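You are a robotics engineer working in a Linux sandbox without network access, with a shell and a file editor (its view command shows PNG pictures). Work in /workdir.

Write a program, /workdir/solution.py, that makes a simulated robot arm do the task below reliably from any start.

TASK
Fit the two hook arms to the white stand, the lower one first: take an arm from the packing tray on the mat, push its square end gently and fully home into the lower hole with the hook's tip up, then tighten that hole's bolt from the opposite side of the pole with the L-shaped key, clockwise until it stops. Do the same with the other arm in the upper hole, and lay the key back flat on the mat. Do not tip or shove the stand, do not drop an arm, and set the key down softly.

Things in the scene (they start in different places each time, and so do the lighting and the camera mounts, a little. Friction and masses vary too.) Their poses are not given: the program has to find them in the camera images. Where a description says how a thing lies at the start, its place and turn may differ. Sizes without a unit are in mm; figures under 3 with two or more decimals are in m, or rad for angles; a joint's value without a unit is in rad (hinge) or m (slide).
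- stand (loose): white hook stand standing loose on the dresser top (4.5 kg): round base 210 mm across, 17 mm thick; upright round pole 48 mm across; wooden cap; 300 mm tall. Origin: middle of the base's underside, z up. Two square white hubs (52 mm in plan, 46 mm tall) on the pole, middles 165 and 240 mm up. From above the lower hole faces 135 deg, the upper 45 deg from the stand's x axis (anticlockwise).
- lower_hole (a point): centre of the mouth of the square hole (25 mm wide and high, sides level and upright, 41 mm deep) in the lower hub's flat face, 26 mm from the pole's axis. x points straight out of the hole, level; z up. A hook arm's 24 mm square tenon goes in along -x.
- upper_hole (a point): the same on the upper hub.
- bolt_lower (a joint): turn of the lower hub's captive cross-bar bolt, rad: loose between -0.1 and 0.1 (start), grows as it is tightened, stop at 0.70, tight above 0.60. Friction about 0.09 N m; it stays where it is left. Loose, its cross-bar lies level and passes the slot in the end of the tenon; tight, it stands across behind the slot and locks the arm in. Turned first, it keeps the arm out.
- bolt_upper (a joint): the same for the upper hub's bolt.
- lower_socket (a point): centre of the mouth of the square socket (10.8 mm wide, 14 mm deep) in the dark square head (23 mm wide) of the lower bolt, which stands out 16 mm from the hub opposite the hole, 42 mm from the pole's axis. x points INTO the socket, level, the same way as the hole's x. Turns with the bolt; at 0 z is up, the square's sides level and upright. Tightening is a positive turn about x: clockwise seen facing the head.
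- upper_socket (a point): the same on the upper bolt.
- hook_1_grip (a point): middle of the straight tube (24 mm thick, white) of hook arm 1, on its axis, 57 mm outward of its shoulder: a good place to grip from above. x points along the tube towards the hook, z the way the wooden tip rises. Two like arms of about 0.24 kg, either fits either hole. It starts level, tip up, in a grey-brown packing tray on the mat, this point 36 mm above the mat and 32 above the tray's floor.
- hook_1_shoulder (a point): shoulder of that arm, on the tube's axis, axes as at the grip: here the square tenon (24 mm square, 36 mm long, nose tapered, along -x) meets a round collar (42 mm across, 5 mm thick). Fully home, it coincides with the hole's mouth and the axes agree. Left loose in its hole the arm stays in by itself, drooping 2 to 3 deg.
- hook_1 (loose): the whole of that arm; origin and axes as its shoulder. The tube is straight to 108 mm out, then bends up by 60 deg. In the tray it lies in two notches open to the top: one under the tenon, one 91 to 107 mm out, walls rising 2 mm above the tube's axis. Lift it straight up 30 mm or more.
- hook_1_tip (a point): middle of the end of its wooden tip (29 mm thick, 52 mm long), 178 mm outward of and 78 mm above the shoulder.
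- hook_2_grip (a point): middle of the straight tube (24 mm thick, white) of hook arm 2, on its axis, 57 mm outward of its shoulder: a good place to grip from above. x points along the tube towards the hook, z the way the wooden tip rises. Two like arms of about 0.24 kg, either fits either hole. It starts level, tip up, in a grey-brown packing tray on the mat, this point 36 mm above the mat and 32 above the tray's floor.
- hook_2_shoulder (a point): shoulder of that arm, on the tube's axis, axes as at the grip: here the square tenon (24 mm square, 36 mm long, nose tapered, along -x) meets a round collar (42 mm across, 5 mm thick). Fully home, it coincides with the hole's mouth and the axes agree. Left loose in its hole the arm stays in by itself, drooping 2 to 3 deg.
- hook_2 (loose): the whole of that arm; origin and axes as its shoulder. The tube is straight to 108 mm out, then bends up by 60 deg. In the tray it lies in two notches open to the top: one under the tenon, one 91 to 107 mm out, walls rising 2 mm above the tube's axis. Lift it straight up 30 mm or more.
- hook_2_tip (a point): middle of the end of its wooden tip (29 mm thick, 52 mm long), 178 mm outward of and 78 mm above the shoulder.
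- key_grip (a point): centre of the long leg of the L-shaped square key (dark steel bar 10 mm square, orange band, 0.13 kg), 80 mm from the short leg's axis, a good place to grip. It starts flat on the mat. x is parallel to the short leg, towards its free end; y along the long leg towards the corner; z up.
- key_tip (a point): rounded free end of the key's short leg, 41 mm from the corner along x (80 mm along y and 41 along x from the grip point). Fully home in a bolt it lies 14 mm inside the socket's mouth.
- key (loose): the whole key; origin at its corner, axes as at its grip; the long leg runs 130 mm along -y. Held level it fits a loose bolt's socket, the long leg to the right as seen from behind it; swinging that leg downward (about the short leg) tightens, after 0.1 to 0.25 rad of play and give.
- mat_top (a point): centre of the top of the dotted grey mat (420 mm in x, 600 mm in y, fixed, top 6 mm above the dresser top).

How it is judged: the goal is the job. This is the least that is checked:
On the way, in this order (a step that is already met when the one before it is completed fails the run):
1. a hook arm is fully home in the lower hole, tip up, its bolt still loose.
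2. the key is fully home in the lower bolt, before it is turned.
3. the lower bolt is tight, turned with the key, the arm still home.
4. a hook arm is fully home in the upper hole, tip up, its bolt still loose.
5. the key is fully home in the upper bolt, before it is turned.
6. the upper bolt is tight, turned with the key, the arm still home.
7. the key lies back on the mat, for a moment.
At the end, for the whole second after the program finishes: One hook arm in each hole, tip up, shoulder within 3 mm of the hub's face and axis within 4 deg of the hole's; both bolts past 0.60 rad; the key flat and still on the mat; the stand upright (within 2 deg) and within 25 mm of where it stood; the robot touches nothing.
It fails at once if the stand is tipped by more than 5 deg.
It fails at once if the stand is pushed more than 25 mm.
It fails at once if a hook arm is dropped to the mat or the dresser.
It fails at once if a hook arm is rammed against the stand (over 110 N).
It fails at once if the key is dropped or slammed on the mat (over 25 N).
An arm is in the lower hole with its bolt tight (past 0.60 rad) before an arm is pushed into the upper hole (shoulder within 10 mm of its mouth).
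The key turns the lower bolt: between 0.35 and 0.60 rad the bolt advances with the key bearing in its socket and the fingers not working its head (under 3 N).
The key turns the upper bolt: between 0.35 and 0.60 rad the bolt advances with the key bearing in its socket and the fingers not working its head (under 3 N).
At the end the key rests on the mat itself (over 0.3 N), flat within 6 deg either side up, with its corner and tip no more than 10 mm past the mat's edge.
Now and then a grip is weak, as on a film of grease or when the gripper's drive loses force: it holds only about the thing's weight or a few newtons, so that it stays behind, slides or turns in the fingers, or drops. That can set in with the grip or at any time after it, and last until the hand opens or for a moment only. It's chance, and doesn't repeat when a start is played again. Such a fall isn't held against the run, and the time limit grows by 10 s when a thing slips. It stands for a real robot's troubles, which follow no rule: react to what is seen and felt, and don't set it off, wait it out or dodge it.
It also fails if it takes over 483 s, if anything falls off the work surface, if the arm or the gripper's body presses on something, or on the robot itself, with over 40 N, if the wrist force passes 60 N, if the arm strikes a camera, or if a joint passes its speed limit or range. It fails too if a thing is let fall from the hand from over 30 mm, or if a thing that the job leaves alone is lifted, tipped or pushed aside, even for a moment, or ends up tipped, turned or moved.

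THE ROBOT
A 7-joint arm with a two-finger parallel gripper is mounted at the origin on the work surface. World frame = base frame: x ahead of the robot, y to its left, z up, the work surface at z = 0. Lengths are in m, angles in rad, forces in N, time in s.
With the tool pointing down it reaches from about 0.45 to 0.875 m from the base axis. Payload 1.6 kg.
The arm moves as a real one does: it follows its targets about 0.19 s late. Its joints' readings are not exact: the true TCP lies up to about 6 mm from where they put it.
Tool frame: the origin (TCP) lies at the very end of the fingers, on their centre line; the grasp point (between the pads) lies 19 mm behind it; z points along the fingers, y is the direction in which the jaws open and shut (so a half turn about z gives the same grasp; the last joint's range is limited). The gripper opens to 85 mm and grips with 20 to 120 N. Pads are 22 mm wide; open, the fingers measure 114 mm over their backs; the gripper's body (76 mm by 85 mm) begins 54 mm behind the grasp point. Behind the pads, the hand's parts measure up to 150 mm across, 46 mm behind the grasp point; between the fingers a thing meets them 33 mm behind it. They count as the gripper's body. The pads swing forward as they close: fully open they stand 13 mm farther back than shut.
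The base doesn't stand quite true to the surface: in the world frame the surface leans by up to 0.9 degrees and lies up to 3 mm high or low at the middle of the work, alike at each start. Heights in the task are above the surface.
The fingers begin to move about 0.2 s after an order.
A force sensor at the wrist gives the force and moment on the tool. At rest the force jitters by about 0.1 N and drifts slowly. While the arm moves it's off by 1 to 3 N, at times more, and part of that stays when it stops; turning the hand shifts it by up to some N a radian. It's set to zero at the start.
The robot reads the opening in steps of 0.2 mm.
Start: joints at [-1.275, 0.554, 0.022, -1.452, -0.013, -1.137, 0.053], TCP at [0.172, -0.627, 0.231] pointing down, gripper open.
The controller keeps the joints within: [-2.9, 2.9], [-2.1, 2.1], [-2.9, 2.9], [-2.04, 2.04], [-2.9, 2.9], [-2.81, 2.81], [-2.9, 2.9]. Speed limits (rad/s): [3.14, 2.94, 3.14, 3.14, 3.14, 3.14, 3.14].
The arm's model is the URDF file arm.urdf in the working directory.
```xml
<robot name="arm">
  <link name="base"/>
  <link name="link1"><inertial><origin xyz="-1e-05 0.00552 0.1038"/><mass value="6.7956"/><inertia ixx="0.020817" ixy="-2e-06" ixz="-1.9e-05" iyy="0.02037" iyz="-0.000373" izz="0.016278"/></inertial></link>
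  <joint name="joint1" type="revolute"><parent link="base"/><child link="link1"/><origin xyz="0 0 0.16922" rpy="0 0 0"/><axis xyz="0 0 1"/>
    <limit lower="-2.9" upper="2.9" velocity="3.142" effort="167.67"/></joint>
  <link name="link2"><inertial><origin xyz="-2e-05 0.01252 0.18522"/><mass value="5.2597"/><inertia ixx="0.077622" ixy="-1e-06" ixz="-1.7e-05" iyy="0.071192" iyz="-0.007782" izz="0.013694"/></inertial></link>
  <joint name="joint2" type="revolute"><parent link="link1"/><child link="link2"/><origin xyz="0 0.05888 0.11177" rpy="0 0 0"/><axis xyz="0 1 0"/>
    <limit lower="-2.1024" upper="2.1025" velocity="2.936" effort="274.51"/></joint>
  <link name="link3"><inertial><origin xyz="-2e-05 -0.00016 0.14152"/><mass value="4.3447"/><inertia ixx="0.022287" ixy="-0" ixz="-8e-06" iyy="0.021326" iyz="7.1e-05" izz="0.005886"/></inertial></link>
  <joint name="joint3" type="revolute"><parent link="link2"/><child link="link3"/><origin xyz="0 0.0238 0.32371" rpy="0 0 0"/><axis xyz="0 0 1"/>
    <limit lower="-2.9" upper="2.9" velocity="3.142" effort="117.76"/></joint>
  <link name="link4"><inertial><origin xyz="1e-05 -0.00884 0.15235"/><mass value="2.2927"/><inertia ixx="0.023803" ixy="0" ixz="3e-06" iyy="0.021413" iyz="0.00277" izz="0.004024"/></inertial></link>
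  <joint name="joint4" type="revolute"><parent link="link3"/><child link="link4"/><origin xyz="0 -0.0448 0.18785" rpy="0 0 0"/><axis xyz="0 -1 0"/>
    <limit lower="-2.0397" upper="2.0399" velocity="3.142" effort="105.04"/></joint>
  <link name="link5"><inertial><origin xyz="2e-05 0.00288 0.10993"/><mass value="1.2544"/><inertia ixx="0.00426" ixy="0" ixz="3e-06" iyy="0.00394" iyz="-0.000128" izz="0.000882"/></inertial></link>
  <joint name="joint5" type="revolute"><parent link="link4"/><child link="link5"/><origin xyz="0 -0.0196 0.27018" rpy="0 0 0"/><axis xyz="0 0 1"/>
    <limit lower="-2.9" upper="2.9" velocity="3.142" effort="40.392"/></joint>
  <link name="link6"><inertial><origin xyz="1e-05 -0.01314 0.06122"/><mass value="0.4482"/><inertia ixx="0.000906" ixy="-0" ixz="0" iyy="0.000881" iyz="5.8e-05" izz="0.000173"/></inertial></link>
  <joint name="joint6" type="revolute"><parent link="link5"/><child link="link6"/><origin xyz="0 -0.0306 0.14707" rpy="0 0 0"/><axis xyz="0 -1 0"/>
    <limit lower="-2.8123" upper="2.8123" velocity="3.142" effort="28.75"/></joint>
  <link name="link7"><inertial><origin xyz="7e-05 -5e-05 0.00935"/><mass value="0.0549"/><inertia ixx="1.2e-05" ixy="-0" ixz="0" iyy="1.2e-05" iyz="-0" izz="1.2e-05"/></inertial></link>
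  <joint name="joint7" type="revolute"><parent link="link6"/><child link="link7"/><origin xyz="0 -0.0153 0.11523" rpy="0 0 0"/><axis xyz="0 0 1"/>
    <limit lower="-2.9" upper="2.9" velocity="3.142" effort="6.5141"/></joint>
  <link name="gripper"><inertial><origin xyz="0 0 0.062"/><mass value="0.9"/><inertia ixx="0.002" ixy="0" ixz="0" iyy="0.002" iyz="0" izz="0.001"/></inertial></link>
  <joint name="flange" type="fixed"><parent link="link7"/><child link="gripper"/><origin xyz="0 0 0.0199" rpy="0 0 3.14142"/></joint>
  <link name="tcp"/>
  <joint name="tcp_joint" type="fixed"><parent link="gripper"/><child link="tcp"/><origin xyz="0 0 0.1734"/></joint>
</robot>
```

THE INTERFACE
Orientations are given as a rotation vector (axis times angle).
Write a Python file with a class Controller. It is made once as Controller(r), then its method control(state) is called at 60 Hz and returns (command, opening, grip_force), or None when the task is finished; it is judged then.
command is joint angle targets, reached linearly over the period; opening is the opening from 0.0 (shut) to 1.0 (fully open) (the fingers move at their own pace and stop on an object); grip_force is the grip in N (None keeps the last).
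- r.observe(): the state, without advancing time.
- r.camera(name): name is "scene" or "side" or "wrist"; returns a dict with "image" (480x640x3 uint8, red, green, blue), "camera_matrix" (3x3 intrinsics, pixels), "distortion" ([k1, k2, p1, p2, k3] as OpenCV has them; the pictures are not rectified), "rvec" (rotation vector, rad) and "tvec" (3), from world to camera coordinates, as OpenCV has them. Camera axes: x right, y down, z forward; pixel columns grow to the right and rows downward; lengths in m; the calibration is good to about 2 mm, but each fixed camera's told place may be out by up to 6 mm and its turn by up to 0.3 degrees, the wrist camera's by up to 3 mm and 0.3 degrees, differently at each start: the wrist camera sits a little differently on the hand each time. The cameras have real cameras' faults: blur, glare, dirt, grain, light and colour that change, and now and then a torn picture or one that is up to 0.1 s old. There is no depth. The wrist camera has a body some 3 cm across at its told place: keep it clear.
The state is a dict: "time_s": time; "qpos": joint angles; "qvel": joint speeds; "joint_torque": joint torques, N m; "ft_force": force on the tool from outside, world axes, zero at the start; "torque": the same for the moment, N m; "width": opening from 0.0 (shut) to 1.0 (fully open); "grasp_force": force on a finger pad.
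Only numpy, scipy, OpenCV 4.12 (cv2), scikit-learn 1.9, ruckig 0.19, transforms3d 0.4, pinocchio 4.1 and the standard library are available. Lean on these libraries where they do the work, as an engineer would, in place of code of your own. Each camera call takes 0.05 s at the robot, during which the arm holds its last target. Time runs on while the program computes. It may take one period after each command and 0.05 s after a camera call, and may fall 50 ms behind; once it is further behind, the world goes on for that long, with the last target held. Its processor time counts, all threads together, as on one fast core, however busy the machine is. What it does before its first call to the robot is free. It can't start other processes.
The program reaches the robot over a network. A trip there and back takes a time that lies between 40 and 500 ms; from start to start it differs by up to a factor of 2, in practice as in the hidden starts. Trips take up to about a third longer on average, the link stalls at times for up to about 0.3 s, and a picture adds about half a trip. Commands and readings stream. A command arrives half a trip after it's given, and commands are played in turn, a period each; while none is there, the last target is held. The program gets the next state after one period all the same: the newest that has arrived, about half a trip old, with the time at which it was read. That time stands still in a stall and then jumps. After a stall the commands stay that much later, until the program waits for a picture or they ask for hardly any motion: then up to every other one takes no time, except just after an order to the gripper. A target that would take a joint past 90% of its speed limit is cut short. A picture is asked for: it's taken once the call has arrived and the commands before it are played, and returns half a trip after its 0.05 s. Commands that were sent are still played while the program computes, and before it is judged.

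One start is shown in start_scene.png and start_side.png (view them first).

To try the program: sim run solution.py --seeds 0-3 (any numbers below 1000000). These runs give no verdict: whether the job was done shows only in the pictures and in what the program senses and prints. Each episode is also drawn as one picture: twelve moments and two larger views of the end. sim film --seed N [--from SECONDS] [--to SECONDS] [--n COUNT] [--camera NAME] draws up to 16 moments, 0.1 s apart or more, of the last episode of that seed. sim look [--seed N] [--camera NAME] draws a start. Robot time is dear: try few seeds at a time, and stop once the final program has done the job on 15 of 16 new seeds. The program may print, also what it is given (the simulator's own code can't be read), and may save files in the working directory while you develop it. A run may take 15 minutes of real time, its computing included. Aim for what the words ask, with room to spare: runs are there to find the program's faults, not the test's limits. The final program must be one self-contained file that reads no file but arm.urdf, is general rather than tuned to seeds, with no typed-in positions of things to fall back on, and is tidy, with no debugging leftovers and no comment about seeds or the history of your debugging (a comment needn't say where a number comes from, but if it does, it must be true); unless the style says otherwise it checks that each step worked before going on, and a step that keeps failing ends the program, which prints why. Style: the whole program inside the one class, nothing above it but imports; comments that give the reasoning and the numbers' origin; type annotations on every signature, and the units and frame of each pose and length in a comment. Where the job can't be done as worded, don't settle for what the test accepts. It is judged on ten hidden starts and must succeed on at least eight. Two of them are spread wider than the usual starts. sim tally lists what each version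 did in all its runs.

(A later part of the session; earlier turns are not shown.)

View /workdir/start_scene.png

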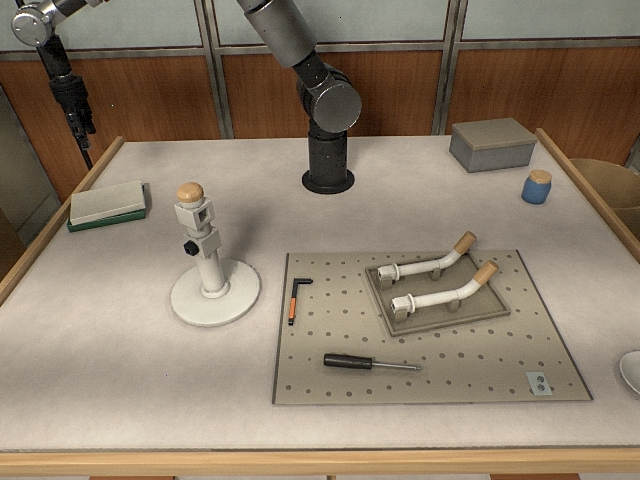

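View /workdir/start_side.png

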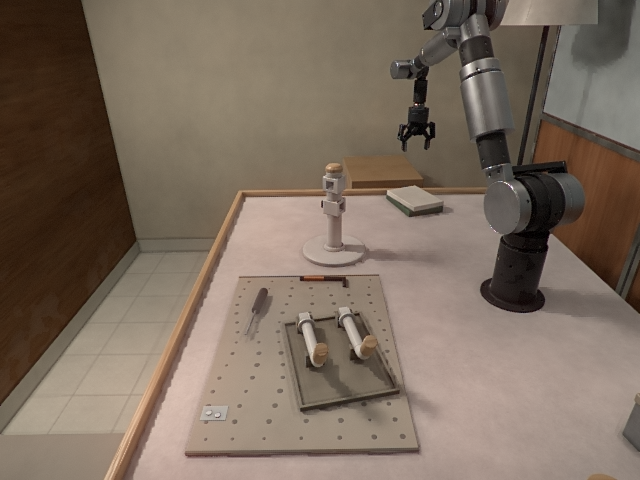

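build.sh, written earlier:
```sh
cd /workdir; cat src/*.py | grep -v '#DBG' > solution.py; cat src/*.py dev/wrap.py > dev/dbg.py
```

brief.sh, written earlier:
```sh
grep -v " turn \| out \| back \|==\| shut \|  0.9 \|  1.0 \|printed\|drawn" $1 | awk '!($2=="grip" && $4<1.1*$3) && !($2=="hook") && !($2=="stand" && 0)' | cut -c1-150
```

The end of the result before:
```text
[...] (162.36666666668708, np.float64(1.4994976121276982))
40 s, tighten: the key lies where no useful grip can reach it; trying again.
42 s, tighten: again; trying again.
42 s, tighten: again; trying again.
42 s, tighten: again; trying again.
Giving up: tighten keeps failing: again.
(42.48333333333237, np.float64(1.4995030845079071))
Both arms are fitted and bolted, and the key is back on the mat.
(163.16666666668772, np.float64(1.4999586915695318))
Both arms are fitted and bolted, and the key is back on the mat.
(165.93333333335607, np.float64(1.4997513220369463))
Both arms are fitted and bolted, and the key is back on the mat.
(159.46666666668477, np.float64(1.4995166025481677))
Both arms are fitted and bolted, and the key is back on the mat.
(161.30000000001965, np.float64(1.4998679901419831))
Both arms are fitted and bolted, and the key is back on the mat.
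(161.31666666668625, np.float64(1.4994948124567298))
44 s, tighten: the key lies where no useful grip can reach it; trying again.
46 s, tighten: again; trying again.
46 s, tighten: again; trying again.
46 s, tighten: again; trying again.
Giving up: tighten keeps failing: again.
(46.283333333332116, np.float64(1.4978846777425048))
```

```bash
cd /workdir && PYTHONPATH=dev python3 - <<'E'
from ed import F
f=F('src/05_job.py')
f.rep('''where the key first lay, its present side up first."""''','''where the key first lay; the same side up first."""''')
E
sh build.sh; awk 'length>100' solution.py; export OMP_NUM_THREADS=1
cat > dev/m4.py <<'E'
from mock import *
class E(M):
    def tighten(s,l):
        k=s.key; k.pose=k.place@s.pose(rz=s.g.uniform(-.5,.5))@s.pose(ry=-np.pi/2); print(show(k.place))
        for g in s.grasps(k):
            T=k.pose@g
            print(T[:3,2].round(2),bool(s.approach(k,k.pose,g)),bool(s.postures([T],lambda p:True)),[(bool(s.reach(np.linalg.inv(g),[p],k)),bool(s.postures([p@g],lambda p:True))) for p in s.key_places()])
        raise SystemExit
        yield
for i in (2,5,11):
    try: make(i,E).go()
    except SystemExit: pass
E
python3 dev/m4.py; sim run dev/dbgdrop.py --seeds 20-21 > r20.txt 2>&1; sh brief.sh r20.txt
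```

```text
[409.91 -47.38  11.     0.    -0.    99.45]
[-0.16  0.69 -0.71] False True [(False, False), (True, True), (False, True), (False, True)]
[-0.16  0.69 -0.71] False True [(False, False), (True, True), (False, True), (False, False)]
[ 0.16 -0.69 -0.71] False False [(False, True), (False, True), (False, True), (True, True)]
[ 0.16 -0.69 -0.71] False False [(False, True), (False, True), (False, True), (True, True)]
[ 417.93 -103.6    11.      0.     -0.    119.95]
[-0.44  0.55 -0.71] False True [(False, False), (False, True), (False, True), (False, True)]
[-0.44  0.55 -0.71] False True [(False, False), (False, True), (False, True), (False, True)]
[ 0.44 -0.55 -0.71] False False [(False, True), (False, True), (False, True), (True, True)]
[ 0.44 -0.55 -0.71] False False [(False, True), (False, True), (False, True), (True, True)]
[421.41  43.1   11.     0.    -0.    97.31]
[ 0.    0.71 -0.71] False True [(False, True), (True, True), (False, True), (False, True)]
[ 0.    0.71 -0.71] False True [(False, True), (True, True), (False, True), (False, True)]
[-0.   -0.71 -0.71] False True [(False, True), (False, True), (True, True), (True, True)]
[-0.   -0.71 -0.71] False True [(False, True), (False, True), (True, True), (True, True)]
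seed 20: ran (143.71 s, 12.17 s of it while the program computed)
  peaks (forces smoothed over 0.04 s; joint_speed as a share of its limit): {'wrist_N': 6.11, 'joint_speed': 0.47}
      31.9 cal 0.055 [39 27 27 19  0 29 19 17 30] [-1.65  6.06  1.2  -1.62 -3.89 -2.17 -1.35  1.86  2.16 -0.38  2.52 -0.16 -1.78  0.72  0.42 -2.03 -1.
      31.9 the stand [ 477.99 -253.82    0.21    0.02   -0.02   -4.67] [ 0.13 -0.63  2.84] [0.72 0.79 0.69 0.77 0.76]
      31.9 the key [450.3  -50.65  11.01   0.01  -0.    77.68] [0.1  0.66 1.33] [0.91 0.68 0.75 0.87]
      31.9 bolt 0 0.08 [ 0.16 -0.21 -0.03 54.5 ] 0.654
      31.9 bolt 1 0.04 [ 0.04 -0.02 -0.13 44.56] 0.752
    48 s, fit_arm: test put back; trying again.
      70.5 down 0.0 [-1.3  -0.3   6.08]
      76.4 measure [ 0.94  0.    0.98 12.2   1.27 -0.71] [618.2  206.96  43.01   0.72   0.07 111.27] True [0.86 0.74]
     108.3 push [0.1 0.  0.  0.  0.  0. ] 0.208 [-1.72 -0.15  0.32  0.02 -0.01  0.02] 98
     109.4 push [0.6 0.  0.  0.  0.  0. ] 0.174 [-6.14  0.07  1.44  0.    0.05  0.01] 98
    112 s, fit_arm: there is no clear way for the arm; trying again.
     130.7 push [0.1 0.  0.  0.  0.  0. ] 0.156 [-1.67  0.23  7.81 -0.02  0.58  0.02] 98
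     133.3 push [ 1.1  0.   0.8  0.  10.   0. ] -0.31 [-5.58 -0.33  0.44  0.04  0.09  0.01] 98
     139.8 stand [-0.25  0.09  0.06 -0.02 -0.1  -0.46] 0.775
     139.8 seated [ 1.39 -0.15 -0.22 -9.12 51.72 16.97] 0.604
    Traceback (most recent call last):
      File "/workdir/dev/dbgdrop.py", line 1551, in tighten
        g=next(g for g in gs if s.approach(k,flat,g) and s.approach(k,up,g))
    StopIteration
    
    The above exception was the direct cause of the following exception:
    
    Traceback (most recent call last):
      File "/workdir/dev/dbgdrop.py", line 1517, in control
        try: out=super().control(st)
                 ~~~~~~~~~~~~~~~^^^^
      File "/workdir/dev/dbgdrop.py", line 103, in control
        next(self.job)
        ~~~~^^^^^^^^^^
      File "/workdir/dev/dbgdrop.py", line 119, in run
        yield from self.insist(self.tighten, level)
      File "/workdir/dev/dbgdrop.py", line 127, in insist
        return (yield from step(*arguments))
                ^^^^^^^^^^^^^^^^^^^^^^^^^^^
    RuntimeError: generator raised StopIteration
    
    saved data/run_2232309.pkl deque([34, 35, 34, 39, 35], maxlen=5)
seed 21: ran (100.68 s, 11.35 s of it while the program computed)
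  peaks (forces smoothed over 0.04 s; joint_speed as a share of its limit): {'wrist_N': 6.67, 'joint_speed': 0.45}
      27.4 cal 0.065 [38 18 29 27  0 42 20  6 40] [-0.56  4.74  1.53 -3.02 -4.   -1.68 -0.97  2.18  5.77  1.97  2.88 -2.1   1.06 -3.37 -3.31 -2.42  0.
      27.4 the stand [ 553.21 -287.64    0.14    0.03   -0.01  -17.18] [ 0.87 -1.62 24.2 ] [0.83 0.73 0.78 0.77 0.79]
      27.4 the key [480.69 -18.08  11.    -0.01  -0.    83.37] [ 0.47  0.26 -2.38] [0.93 0.69 0.63 0.91]
      27.4 bolt 0 -0.02 [ -0.23  -0.44  -0.44 -34.41] 0.755
      27.4 bolt 1 0.04 [ 0.05 -0.03 -0.15  3.89] 0.803
    41 s, fit_arm: test put back; trying again.
      58.9 down 0.0 [-0.86 -0.2   5.77]
      64.1 measure [ 0.56 -0.06  0.5   7.57  1.    0.27] [545.03 235.24  42.51   0.48   0.09  82.8 ] True [0.85 0.68]
      91.1 push [0.1 0.  0.  0.  0.  0. ] 0.13 [-2.05  0.    0.59  0.02  0.03 -0.03] 98
      92.0 push [0.6 0.  0.  0.  0.  0. ] 0.085 [-6.47  0.53  1.3   0.01  0.08 -0.08] 98
      97.3 stand [-0.43 -0.24  0.03 -0.12 -0.14  0.18] 0.789
      97.3 seated [  1.06  -0.25  -0.26 -13.96  53.33   5.43] 0.687
    Traceback (most recent call last):
      File "/workdir/dev/dbgdrop.py", line 1551, in tighten
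        g=next(g for g in gs if s.approach(k,flat,g) and s.approach(k,up,g))
    StopIteration
    
    The above exception was the direct cause of the following exception:
    
    Traceback (most recent call last):
      File "/workdir/dev/dbgdrop.py", line 1517, in control
        try: out=super().control(st)
                 ~~~~~~~~~~~~~~~^^^^
      File "/workdir/dev/dbgdrop.py", line 103, in control
        next(self.job)
        ~~~~^^^^^^^^^^
      File "/workdir/dev/dbgdrop.py", line 119, in run
        yield from self.insist(self.tighten, level)
      File "/workdir/dev/dbgdrop.py", line 127, in insist
        return (yield from step(*arguments))
                ^^^^^^^^^^^^^^^^^^^^^^^^^^^
    RuntimeError: generator raised StopIteration
    
    saved data/run_2231850.pkl deque([28, 28, 28, 28, 28], maxlen=5)
2 run
```

```bash
cd /workdir && grep -n "" r20.txt | sed -n 1,60p | cut -c1-190; cat dev/wrap.py dev/util.py; sim film --seed 20 --from 108 --to 135 --n 12 --camera side
```

```text
1:seed 20: ran (143.71 s, 12.17 s of it while the program computed)
2:  peaks (forces smoothed over 0.04 s; joint_speed as a share of its limit): {'wrist_N': 6.11, 'joint_speed': 0.47}
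3:  printed:
4:       0.0 == survey
5:       1.0 the stand 0.189 [0.137] 12
6:       1.0 hook arm 1 0.16 [0.11] 9
7:       1.0 hook arm 2 0.152 [0.057] 10
8:       1.0 the key 0.161 [0.117] 11
9:      31.9 cal 0.055 [39 27 27 19  0 29 19 17 30] [-1.65  6.06  1.2  -1.62 -3.89 -2.17 -1.35  1.86  2.16 -0.38  2.52 -0.16 -1.78  0.72  0.42 -2.03 -1.54  3.54  0.01  0.13  0.4   1.65  3.34
10:      31.9 the stand [ 477.99 -253.82    0.21    0.02   -0.02   -4.67] [ 0.13 -0.63  2.84] [0.72 0.79 0.69 0.77 0.76]
11:      31.9 hook arm 1 [618.55 206.08  42.03   0.02   0.   111.31] [ 1.3   0.47 -3.72] [0.78 0.7  0.7  0.7 ]
12:      31.9 hook arm 2 [525.37 169.82  42.02   0.09  -0.03 111.29] [ 1.19  0.41 -0.96] [0.73 0.72 0.74 0.81]
13:      31.9 the key [450.3  -50.65  11.01   0.01  -0.    77.68] [0.1  0.66 1.33] [0.91 0.68 0.75 0.87]
14:      31.9 bolt 0 0.08 [ 0.16 -0.21 -0.03 54.5 ] 0.654
15:      31.9 bolt 1 0.04 [ 0.04 -0.02 -0.13 44.56] 0.752
16:      31.9 == fit_arm 0
17:      41.1 shut [ 57.    -0.14 -17.   179.53  -0.     0.  ] [ 0.27  0.17 -6.08  0.02 -0.05  0.01] 22.789 35.841
18:      48.2 grip 0.162 0.157 [ 1.15 -0.13  1.82 -1.24 -3.22 -1.38] 98
19:    48 s, fit_arm: test put back; trying again.
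20:      52.3 == fit_arm 0
21:      57.1 grip 0.179 0.177 [  0.5    0.08   0.07  -6.23 -12.31  -0.49] 98
22:      70.5 down 0.0 [-1.3  -0.3   6.08]
23:      76.4 measure [ 0.94  0.    0.98 12.2   1.27 -0.71] [618.2  206.96  43.01   0.72   0.07 111.27] True [0.86 0.74]
24:      84.4 shut [ 57.    -0.14 -17.   179.52  -0.     0.  ] [ 0.22  0.11 -5.96  0.02 -0.01  0.01] 22.789 35.859
25:      91.5 grip 0.16 0.156 [ 1.08 -0.19  1.81 -2.56 -3.6  -0.68] 98
26:     108.3 push [0.1 0.  0.  0.  0.  0. ] 0.208 [-1.72 -0.15  0.32  0.02 -0.01  0.02] 98
27:     109.4 push [0.6 0.  0.  0.  0.  0. ] 0.174 [-6.14  0.07  1.44  0.    0.05  0.01] 98
28:    112 s, fit_arm: there is no clear way for the arm; trying again.
29:     112.9 == fit_arm 0
30:     128.7 shut [ 72.12  -0.07 -16.87 179.77  -7.16   0.03] [ 0.09 -0.38 -1.37 -0.   -0.02  0.02] 22.574 36.856
31:     130.7 push [0.1 0.  0.  0.  0.  0. ] 0.156 [-1.67  0.23  7.81 -0.02  0.58  0.02] 98
32:     133.3 push [ 1.1  0.   0.8  0.  10.   0. ] -0.31 [-5.58 -0.33  0.44  0.04  0.09  0.01] 98
33:     139.8 stand [-0.25  0.09  0.06 -0.02 -0.1  -0.46] 0.775
34:     139.8 seated [ 1.39 -0.15 -0.22 -9.12 51.72 16.97] 0.604
35:     139.8 == tighten 0
36:    Traceback (most recent call last):
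37:      File "/workdir/dev/dbgdrop.py", line 1551, in tighten
38:        g=next(g for g in gs if s.approach(k,flat,g) and s.approach(k,up,g))
39:    StopIteration
40:    
41:    The above exception was the direct cause of the following exception:
42:    
43:    Traceback (most recent call last):
44:      File "/workdir/dev/dbgdrop.py", line 1517, in control
45:        try: out=super().control(st)
46:                 ~~~~~~~~~~~~~~~^^^^
47:      File "/workdir/dev/dbgdrop.py", line 103, in control
48:        next(self.job)
49:        ~~~~^^^^^^^^^^
50:      File "/workdir/dev/dbgdrop.py", line 119, in run
51:        yield from self.insist(self.tighten, level)
52:      File "/workdir/dev/dbgdrop.py", line 127, in insist
53:        return (yield from step(*arguments))
54:                ^^^^^^^^^^^^^^^^^^^^^^^^^^^
55:    RuntimeError: generator raised StopIteration
56:    
57:    saved data/run_2232309.pkl deque([34, 35, 34, 39, 35], maxlen=5)
58:seed 21: ran (100.68 s, 11.35 s of it while the program computed)
59:  peaks (forces smoothed over 0.04 s; joint_speed as a share of its limit): {'wrist_N': 6.67, 'joint_speed': 0.45}
60:  printed:


import pickle, time, traceback, zlib
np.set_printoptions(precision=2,suppress=True,linewidth=200)
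Base=Controller
class Controller(Base):
    def __init__(s,r):
        super().__init__(r); s.log=[]; s.pics=[]; s.lines=[]; s.extra={}; s.cpu=0
    def show(s,T): return np.r_[T[:3,3]*1e3,np.degrees(pin.rpy.matrixToRpy(T[:3,:3]))]
    def say(s,*a): print('%6.1f'%s.states[-1]['time_s'] if s.states else '',*[round(float(x),3) if isinstance(x,(float,np.floating)) else x for x in a])
    def dump(s,name,sightings):
        s.extra[name]=([(v.index,[id(t) for t in s.things].index(id(th))) for v,th in sightings],[t.pose for t in s.things])
    def make_view(s,name,shot,joints,gap):
        v=super().make_view(name,shot,joints,gap); v.index=len(s.pics)
        s.pics.append(dict(args=(name,shot,joints,gap),t=s.states[-1]['time_s'] if s.states else 0,poses=[t.pose for t in s.things],bolts=list(s.bolts))); return v
    def control(s,st):
        try: out=super().control(st)
        except Exception: print(traceback.format_exc()); out=None
        w=bool(s.held and s.grip_force==100 and s.weak() and len(s.log)>90 and s.log[-90][3]==100)
        if w!=s.cpu: s.cpu=w; s.say('WEAK' if w else 'weak over',round(st['grasp_force']))
        s.log.append((st,s.joints,s.opening,s.grip_force))
        if out is None or (st['time_s']>478 and 'saved' not in s.extra):
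            s.extra['saved']=1
            f='data/run_%d.pkl'%(time.time()*10%1e7); print('saved',f,s.lags)
            pickle.dump(dict(log=s.log[::2],pics=s.pics[:10]+s.pics[10:][-48:],extra=s.extra,je=s.joint_error,ce=s.camera_error),open(f,'wb'))
        return out
import pickle,cv2,numpy as np,sys,time,glob
sys.path.insert(0,'/workdir')
from dbg import *
np.set_printoptions(precision=2,suppress=True,linewidth=170)
def show(T): return np.r_[T[:3,3]*1e3,np.degrees(pin.rpy.matrixToRpy(T[:3,:3]))]
def overlay(s,v,img,items,f=2):
    im=cv2.resize(np.clip(img[...,::-1]*(150/np.median(img)),0,255).astype('u1'),None,fx=f,fy=f,interpolation=cv2.INTER_CUBIC)
    for th,T in items:
        m=s.match(v,th,T,3); e=s.edges_in(v,th,T)
        for p,o,w in zip(e.pixels,m.offsets,m.weights):
            cv2.circle(im,tuple(np.round(((p+.5)*f-.5)*8).astype(int)),10,(0,255,0) if abs(o)<1 and w>.3 else (0,0,255),-1,cv2.LINE_AA,3)
    return im
def tile(ims,n,path='m.png'):
    ims=ims+[ims[0]*0]*(-len(ims)%n); cv2.imwrite(path,np.vstack([np.hstack(ims[i:i+n]) for i in range(0,len(ims),n)]))
def load(f=None):
    f=f or sorted(glob.glob('data/run_*.pkl'))[-1]
    if not f.endswith('pkl'): f='data/run_%s.pkl'%f
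    d=pickle.load(open(f,'rb')); s=Controller(None)
    V=[s.make_view(*p['args']) for p in d['pics']]
    s.mount=np.linalg.inv(s.tool_pose(V[2].joints))@s.camera_pose(V[2])
    s.joint_error=d['je'].copy(); s.camera_error={k:v.copy() for k,v in d['ce'].items()}
    return d,s,V
def at(d,s,i):
    p=d['pics'][min(i,len(d['pics'])-1)]
    for t,T in zip(s.things,p['poses']): t.pose=T
    s.bolts=list(p['bolts']); s.stand.shape=s.stand_shape(s.bolts)
def img(d,i):
    c=d['pics'][i]['args'][1]; return cv2.undistort(c['image'],np.array(c['camera_matrix']),np.array(c['distortion']))
picture: /workdir/pics/part_4_20.png
```

```bash
cd /workdir && export OMP_NUM_THREADS=1; cat > dev/r1.py <<'E'
from util import *
d,s,V=load('2232309')
print([(i,p['args'][0],round(p['t'],1)) for i,p in enumerate(d['pics'])])
i=max(i for i,p in enumerate(d['pics']) if p['t']<128); at(d,s,i)
s.table=s.stand.pose@s.pose(rz=-s.heading(s.stand.pose))@s.pose(*-s.stand.pose[:2,3])
for st,q,o,g in d['log'][::30]:
    if 84<st['time_s']<130: print(round(st['time_s'],1),q,show(s.tool_pose(q)),round(o,2))
st,q,o,g=[l for l in d['log'] if l[0]['time_s']<112.5][-1]
s.joints=q; s.opening=o; s.states.append(st)
print('margin',s.margin(q),'clear',s.clearance([q],o*.085))
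oR=s.route
def R(goal,room=.015):
    print('goal',goal,show(s.tool_pose(goal)),s.margin(goal),s.clearance([goal],o*.085))
    for h in (.27,.34,.41,.48):
        for e in (q,goal): r=s.raised(e,h); print(h,show(s.tool_pose(r)),s.clearance([r],o*.085))
    return oR(goal,room)
s.route=R
try: next(s.inspect(0,-70))
except Exception as e: print(e)
E
python3 dev/r1.py
```

```text
[(0, 'scene', 1.0), (1, 'side', 1.0), (2, 'wrist', 1.0), (3, 'wrist', 9.6), (4, 'wrist', 12.6), (5, 'wrist', 15.8), (6, 'wrist', 21.6), (7, 'wrist', 25.7), (8, 'wrist', 28.8), (9, 'wrist', 31.9), (10, 'wrist', 36.7), (11, 'wrist', 48.2), (12, 'scene', 48.2), (13, 'side', 48.2), (14, 'wrist', 57.1), (15, 'scene', 57.1), (16, 'side', 57.1), (17, 'wrist', 73.1), (18, 'wrist', 76.4), (19, 'wrist', 80.0), (20, 'wrist', 91.5), (21, 'scene', 91.5), (22, 'side', 91.5), (23, 'wrist', 121.2), (24, 'wrist', 139.8), (25, 'scene', 139.8), (26, 'side', 139.8)]
84.7 [ 0.45  0.79  0.   -1.59  0.01 -0.75 -1.5 ] [598.31 259.56  26.05 180.    -0.46 111.28] 0.0
85.7 [ 0.45  0.71  0.   -1.57  0.01 -0.85 -1.5 ] [598.31 259.56  82.87 180.    -0.46 111.28] 0.0
86.7 [ 0.45  0.71  0.   -1.56  0.01 -0.86 -1.5 ] [ 598.45  259.62   88.94 -180.     -0.46  111.28] 0.0
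87.7 [ 0.45  0.69 -0.16 -1.6   0.14 -0.94 -0.91] [ 572.86  178.28   98.23 -176.1     3.05   66.  ] 0.0
88.7 [ 0.45  0.76 -0.58 -1.73  0.46 -0.99  0.58] [490.31  11.5   86.95 171.16   6.86 -52.72] 0.0
89.7 [ 0.45  0.83 -0.99 -1.86  0.79 -1.04  2.08] [ 415.39 -100.97  118.63  176.78   -5.95 -170.43] 0.0
90.7 [ 0.45  0.86 -1.2  -1.93  0.95 -1.07  2.83] [ 387.05 -145.45  146.6   179.76   -0.55  130.33] 0.0
95.0 [ 0.44  0.86 -1.2  -1.92  0.96 -1.08  2.83] [ 389.58 -148.43  146.56  179.76   -0.55  130.33] 0.0
96.0 [ 0.4   0.89 -1.2  -1.88  0.97 -1.1   2.81] [ 402.91 -164.14  146.36  179.76   -0.55  130.33] 0.0
97.0 [ 0.39  0.89 -1.2  -1.87  0.97 -1.1   2.81] [ 403.87 -165.27  146.35  179.76   -0.55  130.33] 0.0
98.0 [ 0.39  0.9  -1.2  -1.87  0.97 -1.11  2.81] [ 405.49 -167.18  146.32  179.76   -0.55  130.33] 0.0
99.0 [ 0.38  0.9  -1.2  -1.86  0.97 -1.11  2.81] [ 407.11 -169.09  146.3   179.76   -0.55  130.33] 0.0
100.0 [ 0.38  0.9  -1.2  -1.86  0.97 -1.11  2.8 ] [ 408.96 -171.27  146.27  179.76   -0.55  130.33] 0.0
101.0 [ 0.37  0.91 -1.2  -1.85  0.97 -1.12  2.8 ] [ 410.99 -173.66  146.24  179.76   -0.55  130.33] 0.0
102.0 [ 0.36  0.92 -1.2  -1.83  0.98 -1.13  2.8 ] [ 415.52 -179.    146.17  179.76   -0.55  130.33] 0.0
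103.0 [ 0.36  0.92 -1.2  -1.83  0.98 -1.13  2.8 ] [ 416.3  -179.91  146.16  179.76   -0.55  130.33] 0.0
104.0 [ 0.34  0.93 -1.2  -1.82  0.98 -1.13  2.79] [ 420.05 -184.33  146.1   179.76   -0.55  130.33] 0.0
105.0 [ 0.33  0.93 -1.2  -1.81  0.98 -1.14  2.79] [ 423.29 -188.14  146.05  179.76   -0.55  130.33] 0.0
106.0 [ 0.33  0.93 -1.2  -1.81  0.98 -1.14  2.79] [ 424.21 -189.23  146.04  179.76   -0.55  130.33] 0.0
107.0 [ 0.33  0.94 -1.2  -1.8   0.99 -1.14  2.79] [ 425.49 -190.74  146.02  179.76   -0.55  130.33] 0.0
108.0 [ 0.33  0.94 -1.2  -1.8   0.99 -1.15  2.79] [ 425.94 -191.27  146.01  179.76   -0.55  130.33] 0.0
109.0 [ 0.33  0.94 -1.2  -1.8   0.99 -1.15  2.79] [ 426.26 -191.65  146.01  179.76   -0.55  130.33] 0.0
110.0 [ 0.33  0.94 -1.2  -1.8   0.99 -1.15  2.79] [ 426.26 -191.65  146.01  179.76   -0.55  130.33] 0.47
111.0 [ 0.34  0.87 -1.2  -1.77  0.91 -1.16  2.85] [ 426.35 -191.95  176.01  179.76   -0.55  130.33] 0.47
112.4 [ 0.34  0.87 -1.2  -1.77  0.91 -1.16  2.85] [ 426.35 -191.95  176.01  179.76   -0.55  130.33] 0.47
113.7 [ 0.36  0.95 -1.45 -1.67  0.97 -1.42  2.79] [ 426.05 -194.66  253.42  179.73   -0.62  130.1 ] 0.47
114.7 [-0.03  0.6  -0.73 -1.73  0.51 -1.33  2.78] [ 373.99 -187.44  205.01  170.85  -17.83  148.22] 0.47
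115.7 [-0.4   0.25  0.   -1.8   0.07 -1.2   2.69] [ 421.13 -185.73  270.    173.88   -4.91 -178.24] 0.47
116.7 [-0.4   0.25  0.   -1.8   0.07 -1.2   1.25] [ 421.13 -185.73  270.    174.34    5.43  -96.02] 0.47
117.7 [-0.4   0.25  0.   -1.8   0.07 -1.2  -0.25] [ 421.13 -185.73  270.   -174.99    6.04   -9.88] 0.47
118.7 [-0.4   0.25  0.   -1.8   0.07 -1.2  -1.74] [ 421.13 -185.73  270.   -173.58   -4.5    75.22] 0.47
119.7 [-0.4   0.26  0.   -1.8   0.07 -1.19 -2.7 ] [ 421.26 -185.77  267.97  180.     -7.84  130.33] 0.47
120.7 [-0.4   0.32 -0.   -1.88  0.07 -1.05 -2.71] [ 421.13 -185.73  205.63 -180.     -7.84  130.33] 0.47
122.3 [-0.39  0.36 -0.   -1.93  0.08 -0.97 -2.71] [ 418.27 -182.36  173.53 -180.     -7.84  130.33] 0.47
123.4 [-0.39  0.38 -0.   -1.95  0.08 -0.92 -2.71] [ 416.72 -180.53  156.09 -180.     -7.84  130.33] 0.47
124.3 [-0.39  0.39 -0.   -1.96  0.08 -0.91 -2.72] [ 416.1  -179.8   149.16 -180.     -7.84  130.33] 0.47
125.3 [-0.39  0.39 -0.   -1.96  0.08 -0.9  -2.72] [ 416.01 -179.7   148.17 -180.     -7.84  130.33] 0.47
126.3 [-0.39  0.39 -0.   -1.96  0.08 -0.9  -2.72] [ 415.92 -179.59  147.18 -180.     -7.84  130.33] 0.47
127.3 [-0.39  0.4  -0.   -1.96  0.08 -0.9  -2.72] [ 415.84 -179.49  146.19 -180.     -7.84  130.33] 0.47
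128.3 [-0.39  0.4  -0.   -1.96  0.08 -0.9  -2.72] [ 415.84 -179.49  146.19 -180.     -7.84  130.33] 0.0
129.3 [-0.39  0.4  -0.   -1.96  0.08 -0.9  -2.72] [ 415.84 -179.49  146.19 -180.     -7.84  130.33] 0.0
margin 0.029857138341754297 clear 0.010332267780095078
goal [-0.12  0.39  0.   -1.67 -0.43 -1.28 -1.  ] [ 499.7  -208.78  292.95 -180.     25.78   60.33] 0.3489722896593792 0.02218035209392025
0.27 [ 426.35 -191.95  270.    179.76   -0.55  130.33] 0.04748627839418512
0.27 [ 499.7  -208.78  292.95 -180.     25.78   60.33] 0.02218035209392025
0.34 [ 426.35 -191.95  340.    179.76   -0.55  130.33] 0.07158521620504557
0.34 [ 499.7  -208.78  340.   -180.     25.78   60.33] 0.0518797640245795
0.41 [ 426.35 -191.95  410.    179.76   -0.55  130.33] 0.12834774618885295
0.41 [ 499.7  -208.78  410.   -180.     25.78   60.33] 0.11753152080035975
0.48 [ 426.35 -191.95  480.    179.76   -0.55  130.33] 0.19357926855379246
0.48 [ 499.7  -208.78  480.   -180.     25.78   60.33] 0.18624280819358519
goal [-0.12  0.39  0.   -1.67 -0.43 -1.28 -1.  ] [ 499.7  -208.78  292.95 -180.     25.78   60.33] 0.3489722896593792 0.02218035209392025
0.27 [ 426.35 -191.95  270.    179.76   -0.55  130.33] 0.04748627839418512
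0.27 [ 499.7  -208.78  292.95 -180.     25.78   60.33] 0.02218035209392025
0.34 [ 426.35 -191.95  340.    179.76   -0.55  130.33] 0.07158521620504557
0.34 [ 499.7  -208.78  340.   -180.     25.78   60.33] 0.0518797640245795
0.41 [ 426.35 -191.95  410.    179.76   -0.55  130.33] 0.12834774618885295
0.41 [ 499.7  -208.78  410.   -180.     25.78   60.33] 0.11753152080035975
0.48 [ 426.35 -191.95  480.    179.76   -0.55  130.33] 0.19357926855379246
0.48 [ 499.7  -208.78  480.   -180.     25.78   60.33] 0.18624280819358519
there is no clear way for the arm
```

```bash
cd /workdir && export OMP_NUM_THREADS=1; PYTHONPATH=dev python3 - <<'E'
from ed import F
f=F('src/30_motion.py')
f.rep('''                                          (0, 0.3, -0.3, 0.6, -0.6)):''','''                                          (0, 0.1, -0.1, 0.3, -0.3, 0.6, -0.6)):''')
f.cut('''        def way_up(''','''        for height in (0.12''','''        def ways_up(end: Array, height: float) -> Generator:
            """Up in one move; in short ones, which bow less; or after a step (m) aside."""
            tool, stairs = self.tool_pose(end), [end]
            yield [end, self.raised(end, height)]
            for stair in np.arange(height, tool[2, 3], -0.04)[::-1]:
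                stairs.append(self.raised(stairs[-1], stair))
                yield [*stairs, self.raised(stairs[-1], height)]
            for step in sorted(self.grid(0.05, 0.1, 0.1), key=np.linalg.norm)[1:]:
                aside = self.joints_for(self.pose(*step) @ tool, end)
                if self.margin(aside) >= 0:
                    yield [end, aside, self.raised(aside, height)]

        def way_up(end: Array, height: float) -> list[Array]:
            """The first way up that is about as clear as the end itself is."""
            least = min(room, self.clearance([end], gap) - 0.003)
            return next((stops for stops in ways_up(end, height)
                         if self.clearance(stops[-1:], gap) >= room and clear(stops, least)), [])

''')
f=F('src/05_job.py')
f.cut('''        if self.on_edge(thing):
            # By''','''        up = (thing.pose @ thing.bar)[2, :3]''','')
f.rep('''            roll, rolls, places = np.pi * round(roll / np.pi), [0], (0.066, 0.08, 0.1, 0.118, 0.045)
''','''            roll = round(2 * roll / np.pi) * np.pi / 2
            rolls, places = [0], (0.066, 0.08, 0.1, 0.118, 0.045)
''')
f.rep('''        grasps = []
''','''        grasps = []
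        if self.on_edge(thing):
            # By the short leg at 45 deg, so that the hand leans no more once the key is laid
            # flat; the fingers' lowest corner is then 1.3 mm above the mat.
            grasps = [self.pose(0.026, rx=side) @ self.pose(z=0.0041, ry=-0.75 * np.pi)
                      @ self.pose(rz=flip) for side, flip in product((0, np.pi), repeat=2)]
''')
E
sed -n '/def route/,/no clear way/p' src/30_motion.py; sed -n '/def grasps/,/return grasps/p' src/05_job.py; sh build.sh; python3 dev/r1.py | tail -3; python3 dev/m3.py | grep -v again; nproc
```

```text
    def route(self, goal: Array, room: float = 0.015) -> list[Array]:
        """Joint waypoints up, across and down to the goal, as low as keeps room (m) clear."""
        gap = max(self.opening * self.STROKE, self.gap())

        def clear(stops: list[Array], least: float) -> bool:
            return all(self.clearance(np.linspace(a, b, 2 + int(abs(b - a).max() / 0.025)), gap)
                       >= least for a, b in zip(stops, stops[1:]))

        def ways_up(end: Array, height: float) -> Generator:
            """Up in one move; in short ones, which bow less; or after a step (m) aside."""
            tool, stairs = self.tool_pose(end), [end]
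            yield [end, self.raised(end, height)]
            for stair in np.arange(height, tool[2, 3], -0.04)[::-1]:
                stairs.append(self.raised(stairs[-1], stair))
                yield [*stairs, self.raised(stairs[-1], height)]
            for step in sorted(self.grid(0.05, 0.1, 0.1), key=np.linalg.norm)[1:]:
                aside = self.joints_for(self.pose(*step) @ tool, end)
                if self.margin(aside) >= 0:
                    yield [end, aside, self.raised(aside, height)]

        def way_up(end: Array, height: float) -> list[Array]:
            """The first way up that is about as clear as the end itself is."""
            least = min(room, self.clearance([end], gap) - 0.003)
            return next((stops for stops in ways_up(end, height)
                         if self.clearance(stops[-1:], gap) >= room and clear(stops, least)), [])

        for height in (0.12, 0.2, 0.27, 0.34, 0.41, 0.48):  # m, of the tool, above any clutter
            up, down = way_up(self.joints, height), way_up(goal, height)[::-1]
            if not (up and down):
                continue
            # The hand may turn on the way, or else before or after it crosses.
            for middle in ([], [np.r_[up[-1][:6], down[0][6]]], [np.r_[down[0][:6], up[-1][6]]]):
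                if clear([up[-1], *middle, down[0]], room):
                    stops = up + middle + down
                    return [b for a, b in zip(stops, stops[1:]) if abs(b - a).max() > 0]
        if room > 0.005:
            return self.route(goal, 0.005)
        raise self.Setback("there is no clear way for the arm")
    def grasps(self, thing: Record) -> list[Array]:
        """Tool poses (thing's frame, m) that grip its bar from above, the plainest first."""
        up = (thing.pose @ thing.bar)[2, :3]
        roll = np.arctan2(-up[1], up[2])
        if thing is self.key:
            # Flat on its sides, as near its centre of weight as lets the hand pass the hub.
            roll = round(2 * roll / np.pi) * np.pi / 2
            rolls, places = [0], (0.066, 0.08, 0.1, 0.118, 0.045)
        else:
            rolls, places = (0, -0.3, 0.3), (0.057, 0.07, 0.045)
        # Place along the bar (m), lean about it, pitch along it, and the camera's side (rad).
        options = list(product(places, rolls, self.grid(0.125, 0.75)[:, 0], (0, np.pi)))
        options.sort(key=lambda o: 12 * abs(o[0] - places[0]) + abs(o[1]) + abs(o[2]) + o[3] / 9)
        # From the bar's axis to what is under it (m); an arm on its side rests on collar and bend.
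        room = 0.005 if thing is self.key else 0.032 if up[2] > 0.9 else 0.016
        grasps = []
        if self.on_edge(thing):
            # By the short leg at 45 deg, so that the hand leans no more once the key is laid
            # flat; the fingers' lowest corner is then 1.3 mm above the mat.
            grasps = [self.pose(0.026, rx=side) @ self.pose(z=0.0041, ry=-0.75 * np.pi)
                      @ self.pose(rz=flip) for side, flip in product((0, np.pi), repeat=2)]
        for place, lean, pitch, flip in options:
            # The fingers end up to 17 mm past the bar's axis, with their lowest corner (11 mm
            # along, 27 mm aside when open) 1.3 mm above the support.
            spare = room - 0.0013 - 0.011 * abs(np.sin(pitch)) - 0.027 * abs(np.sin(lean))
            grasps.append(thing.bar @ self.pose(place, rx=roll + lean) @ self.pose(ry=pitch)
                          @ self.pose(z=-min(0.017, spare / np.cos(pitch)), rx=np.pi, rz=flip))
        return grasps
0.41 [ 499.7  -208.78  410.   -180.     25.78   60.33] 0.11753152080035975
0.48 [ 426.35 -191.95  480.    179.76   -0.55  130.33] 0.19357926855379246
0.48 [ 499.7  -208.78  480.   -180.     25.78   60.33] 0.18624280819358519
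Both arms are fitted and bolted, and the key is back on the mat.
(155.7166666666818, np.float64(1.4997818738392477))
Both arms are fitted and bolted, and the key is back on the mat.
(162.01666666668686, np.float64(1.499449613310011))
BARE Both arms are fitted and bolted, and the key is back on the mat.
(183.2166666667017, np.float64(1.4994022734822998))
BARE Both arms are fitted and bolted, and the key is back on the mat.
(175.96666666669594, np.float64(1.4997576851064909))
Both arms are fitted and bolted, and the key is back on the mat.
(162.36666666668708, np.float64(1.4994976121276982))
BARE Both arms are fitted and bolted, and the key is back on the mat.
(187.33333333337117, np.float64(1.4995030845079071))
Both arms are fitted and bolted, and the key is back on the mat.
(163.16666666668772, np.float64(1.4999586915695318))
Both arms are fitted and bolted, and the key is back on the mat.
(165.93333333335607, np.float64(1.4997513220369463))
Both arms are fitted and bolted, and the key is back on the mat.
(159.5333333333515, np.float64(1.4995166025481677))
Both arms are fitted and bolted, and the key is back on the mat.
(161.30000000001965, np.float64(1.4998679901419831))
Both arms are fitted and bolted, and the key is back on the mat.
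(161.40000000001965, np.float64(1.4984047409816181))
BARE Both arms are fitted and bolted, and the key is back on the mat.
(181.9666666667007, np.float64(1.4998900531170367))
1
```

```bash
cd /workdir && export OMP_NUM_THREADS=1; python3 dev/mock.py 0 200 > mk.txt; grep -c Both mk.txt; grep -c "again\|BARE" mk.txt; grep "again\|BARE" mk.txt | head
python3 - <<'E'
import re
s=open('dev/drop.py').read()
a=s.index("            s.edge=1;"); b=s.index("        yield from super().tighten")
s=s[:a]+'''            s.edge=1; k=s.key; m=s.pose(y=-.0625)
            ups=[k.place@m@s.pose(rz=t)@s.pose(ry=-np.pi/2)@np.linalg.inv(m) for t in (0,np.pi,.4,-.4,.8,-.8,1.2,-1.2)]
            s.on_edge=lambda t:t is k
            yield from s.take(k,[[u] for u in ups]); del s.on_edge
            yield from s.set_down(ups,.001)
            k.pose=k.pose@s.pose(ry=np.pi/2); k.moved=True
'''+s[b:]
s=s.replace("n=0; back=0","n=0; back=1")
open('dev/drop.py','w').write(s)
E
sh build.sh; sim run dev/dbgdrop.py --seeds 20-21 > r20.txt 2>&1; sh brief.sh r20.txt
```

```text
200
4
31 [ 603.54 -351.2     5.6 ] [508.24  57.23  78.13] BARE Both arms are fitted and bolted, and the key is back on the mat.
79 [ 606.33 -350.69   16.62] [540.   -56.57  97.28] BARE Both arms are fitted and bolted, and the key is back on the mat.
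176 [ 604.5  -340.75   16.99] [509.07 -42.36 101.76] BARE Both arms are fitted and bolted, and the key is back on the mat.
198 [ 585.76 -253.2   -20.16] [508.86 -35.93 116.11] BARE Both arms are fitted and bolted, and the key is back on the mat.
seed 20: ran (423.27 s, 23.68 s of it while the program computed)
  peaks (forces smoothed over 0.04 s; joint_speed as a share of its limit): {'wrist_N': 13.08, 'joint_speed': 0.47}
      31.6 cal 0.057 [41 28 27 19  0 30 19 17 30] [-1.79  6.24  1.55 -1.52 -4.   -2.15 -1.34  1.93  2.67 -0.21  2.88 -0.14 -1.96  0.75  0.27 -2.06 -1.
      31.6 the stand [ 478.07 -253.78    0.21    0.02   -0.03   -4.65] [ 0.22 -0.54  3.54] [0.72 0.79 0.68 0.77 0.76]
      31.6 the key [450.33 -50.58  11.01   0.01  -0.    77.69] [0.08 0.66 1.39] [0.91 0.68 0.76 0.86]
      31.6 bolt 0 0.08 [ 0.15 -0.21 -0.04 55.45] 0.66
      31.6 bolt 1 0.02 [ 0.05  0.   -0.12 44.24] 0.751
      65.3 push [ 0.6   0.    0.    0.   -0.48  0.  ] 0.133 [-5.66  0.15  0.61  0.01  0.04  0.05] 98
      74.0 stand [-0.24  0.1   0.06 -0.03 -0.11 -0.61] 0.771
      74.0 seated [ 1.53 -0.15 -0.24 -3.02 46.48 16.46] 0.576
      91.6 WEAK 59
      91.8 weak over 66
      91.8 WEAK 66
      92.4 weak over 67
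      98.0 near 0.049 0.276
      98.0 mark [494.65 -62.14  10.62] 0.156 0.17 [ 580.76  -81.76    7.63    0.    -89.43 -102.  ]
     110.2 measure [  1.22   0.32  -0.57 -22.69   7.93   6.19] [ 580.86  -82.34   12.32   15.63  -89.06 -118.93] False [0.92 0.77 0.92 0.71]
     138.3 down 0.0 [-1.02  1.3   6.87]
     145.8 measure [-0.78  0.04  0.81  3.13  8.75  0.  ] [450.13 -51.33  11.82   0.19   0.5   77.69] True [0.92 0.93]
     160.1 measure [ -0.42  -0.42   0.21  -0.98 -28.88   7.39] [450.33 -52.28  11.23  -0.06  -1.65  78.22] True [0.79 0.93]
     188.3 push [ 1.7   0.    0.    0.   -1.43  0.  ] -1.348 [-3.22 -0.12 -0.28 -0.05 -0.08 -0.05] 103
     189.4 push [ 2.4   0.    0.    0.   -1.85  0.  ] -1.993 [-5.86 -0.64 -0.3  -0.09 -0.06 -0.06] 103
     211.6 stand [ -0.38   0.27  -0.01  -0.27  -0.05 -13.57] 0.774
     211.6 bolt 0 0.68 [  0.38  -0.36   0.5  682.11] 0.683
     222.6 down 0.0 [-0.59  0.29  6.48]
     228.2 measure [ -0.38  -0.38   0.28  -1.44 -10.54   5.81] [450.62 -51.03  11.28  -0.07  -0.61  78.03] True [0.75 0.93]
     258.5 push [0.1 0.  0.  0.  0.  0. ] 0.082 [-2.24 -0.12 -0.42 -0.02 -0.03  0.03] 98
     259.6 push [0.6 0.  0.  0.  0.  0. ] 0.038 [-6.49  0.14 -1.05 -0.05 -0.09  0.02] 98
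     264.4 stand [-0.1   0.33  0.02 -0.27  0.12  8.13] 0.698
     264.4 seated [ 1.47 -0.17 -0.14 -8.7  41.61 -1.48] 0.684
     277.6 WEAK 20
     277.7 loosen 9.3 19.517 0.899
     279.0 loosen 9.4 16.922 0.86
     280.4 loosen 9.5 14.323 0.876
     281.7 loosen 9.6 11.72 0.827
     283.0 loosen 9.7 9.106 0.827
     284.5 loosen 9.8 6.495 0.827
     285.8 loosen 9.9 3.86 0.337
     287.2 weak over 99
     287.5 WEAK 11
     288.8 weak over 100
     292.4 grip 0.01 0.215 [   0.8   -22.59  -63.   -674.03   16.7   -12.72] 101
     310.0 push [ 1.7   0.    0.    0.   -0.46 -1.07] -1.617 [-1.65 -0.86 -0.14  0.04 -0.06 -0.07] 101
     311.1 push [ 2.4  -0.02  0.    0.   -0.47 -1.33] -2.272 [-2.94 -2.81  0.03  0.03 -0.04 -0.04] 101
     312.3 push [ 3.2  -0.27  0.    0.   -0.47 -1.33] -3.146 [-4.35 -3.71  0.21 -0.01 -0.05 -0.07] 101
     313.3 push [ 3.2  -0.63  0.    0.   -0.47 -1.45] -3.257 [-4.08 -2.23 -0.16  0.05 -0.08 -0.09] 101
     314.2 push [ 3.2  -0.82  0.    0.   -0.84 -2.01] -3.429 [-3.58 -0.29 -0.23  0.03 -0.06 -0.06] 101
     325.2 stand [ 0.03 -0.05  0.03  0.02  0.13  5.14] 0.708
     325.2 bolt 1 0.08 [-0.04  0.03 -0.04 52.84] 0.549
     327.8 stand [0.13 0.06 0.05 0.   0.04 5.67] 0.67
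     327.8 bolt 1 0.06 [-0.17 -0.01  0.31 27.63] 0.65
    328 s, tighten: the key would not seat in the bolt; trying again.
     340.6 pivot [-2.84  0.87 11.82]
     342.7 pivot [-2.35  1.45 14.15]
     344.0 down 9.5 [ 0.89  1.06 12.37]
     349.4 measure [ -0.3    3.5    0.29  -0.29 -14.42   1.91] [ 583.62  -42.49   11.27   -0.03   -0.83 -102.2 ] True [0.43 0.69]
     377.1 push [1. 0. 0. 0. 0. 0.] -0.801 [-2.17 -0.53  0.04 -0.01  0.01  0.  ] 103
     378.2 push [1.7 0.  0.  0.  0.  0. ] -1.394 [-4.47 -1.29 -0.12  0.04 -0.    0.01] 103
     400.6 stand [ 0.03 -0.07  0.03  0.01  0.15  5.08] 0.697
     400.6 bolt 1 0.66 [ -0.32   0.35   0.03 684.38] 0.622
     413.9 down 0.0 [-1.12 -0.7   9.08]
     420.4 measure [ -0.01  -0.41   0.28  -2.19 -27.96   7.22] [450.73 -50.67  11.29  -0.12  -1.6   78.11] True [0.74 0.94]
    saved data/run_2240801.pkl deque([36, 35, 35, 35, 35], maxlen=5)
seed 21: ran (314.83 s, 20.07 s of it while the program computed)
  peaks (forces smoothed over 0.04 s; joint_speed as a share of its limit): {'wrist_N': 9.24, 'joint_speed': 0.47}
      27.5 cal 0.066 [39 19 29 26  0 42 19  6 40] [-0.93  5.18  1.49 -2.72 -4.01 -1.78 -0.94  2.33  6.33  2.07  3.17 -2.44  1.42 -3.02 -4.37 -2.35 -0.
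      27.5 the stand [ 553.11 -287.91    0.13    0.03   -0.01  -17.21] [ 0.74 -2.05 23.99] [0.83 0.72 0.78 0.78 0.8 ]
      27.5 the key [480.71 -18.29  11.    -0.01  -0.    83.35] [ 0.44  0.3  -3.45] [0.93 0.69 0.63 0.91]
      27.5 bolt 0 -0.02 [ -0.22  -0.43  -0.43 -33.39] 0.761
      27.5 bolt 1 0.0 [ 0.03  0.03 -0.43 -3.  ] 0.768
      57.0 push [0.6 0.  0.  0.  0.  0. ] 0.065 [-5.65  0.34  0.83  0.03  0.02 -0.05] 98
      62.3 stand [-0.46 -0.27  0.03 -0.11 -0.14  0.52] 0.782
      62.3 seated [  1.06  -0.26  -0.27 -11.77  53.42   5.32] 0.697
      85.3 down 0.0 [-0.55  0.18  2.58]
      91.7 measure [  0.01   0.27   0.14  11.14 -12.5   -2.38] [605.16 -32.67  11.03 168.6  -89.27  95.38] False [0.94 0.8 ]
      94.8 near 0.181 0.73
     106.4 measure [    0.12     0.24    -0.24   -20.87 -1313.37    10.95] [605.3  -32.93  11.19 113.8  -89.29 150.15] False [0.93 0.75 0.93 0.77]
     131.6 down 0.0 [ 0.04 -0.42  6.06]
     138.5 measure [ 0.19 -0.14  0.39  2.21 -8.86  4.14] [480.88 -18.12  11.4    0.11  -0.51  83.58] True [0.92 0.93]
     162.0 push [ 1.    0.    0.    0.   -0.31  0.  ] -0.758 [-1.55  0.03 -0.26  0.02 -0.01 -0.  ] 103
     163.0 push [ 1.7   0.    0.    0.   -0.31  0.  ] -1.369 [-4.13 -0.96 -0.45  0.01 -0.02 -0.01] 103
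     183.8 stand [ 0.41  0.14  0.02 -0.19  0.09 -2.83] 0.704
     183.8 bolt 0 0.66 [ -0.01  -0.1    0.47 700.91] 0.639
     193.6 down 0.0 [-0.75  0.45  5.33]
     198.9 measure [  0.05  -0.56   0.26  -1.6  -22.49   6.52] [481.28 -18.31  11.26  -0.11  -1.29  83.72] True [0.69 0.93]
     227.8 push [0.6 0.  0.  0.  0.  0. ] 0.115 [-5.14  0.33 -0.25  0.01 -0.01  0.  ] 98
     232.2 stand [ 0.34 -0.08 -0.   -0.04  0.17 -3.27] 0.736
     232.2 seated [ 1.28 -0.16 -0.03 -1.61 49.41  6.38] 0.706
     243.4 WEAK 21
     243.5 loosen 9.3 19.434 0.878
     244.6 loosen 9.4 16.851 0.877
     245.7 loosen 9.5 14.262 0.877
     246.8 loosen 9.6 11.669 0.893
     247.9 loosen 9.7 9.069 0.893
     249.0 loosen 9.8 6.466 0.877
     250.0 loosen 9.9 3.848 0.418
     251.0 weak over 99
     255.4 grip 0.016 0.167 [   0.48  -20.22  -59.07 -634.38   26.46  -11.44] 99
     273.6 push [2.4 0.  0.  0.  0.  0. ] -2.136 [-2.37 -1.15 -0.1  -0.02  0.01  0.01] 99
     274.6 push [ 3.2  -0.05  0.    0.    0.    0.  ] -2.877 [-4.06 -3.14 -0.11 -0.01 -0.    0.  ] 99
     295.0 stand [ 0.29 -0.19  0.03  0.11  0.19  6.12] 0.652
     295.0 bolt 1 0.68 [  0.49   0.3   -0.59 708.88] 0.728
     304.4 pivot [-0.   -0.03  0.5 ]
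     306.3 pivot [0.33 0.07 4.05]
     307.1 down 5.5 [0.38 0.04 4.09]
     312.4 measure [ -0.56  -1.03   0.13  -0.01 -16.84   9.47] [481.67 -18.96  11.14  -0.02  -0.97  83.89] True [0.85 0.94]
    saved data/run_2239459.pkl deque([28, 28, 23, 35, 28], maxlen=5)
2 run
```

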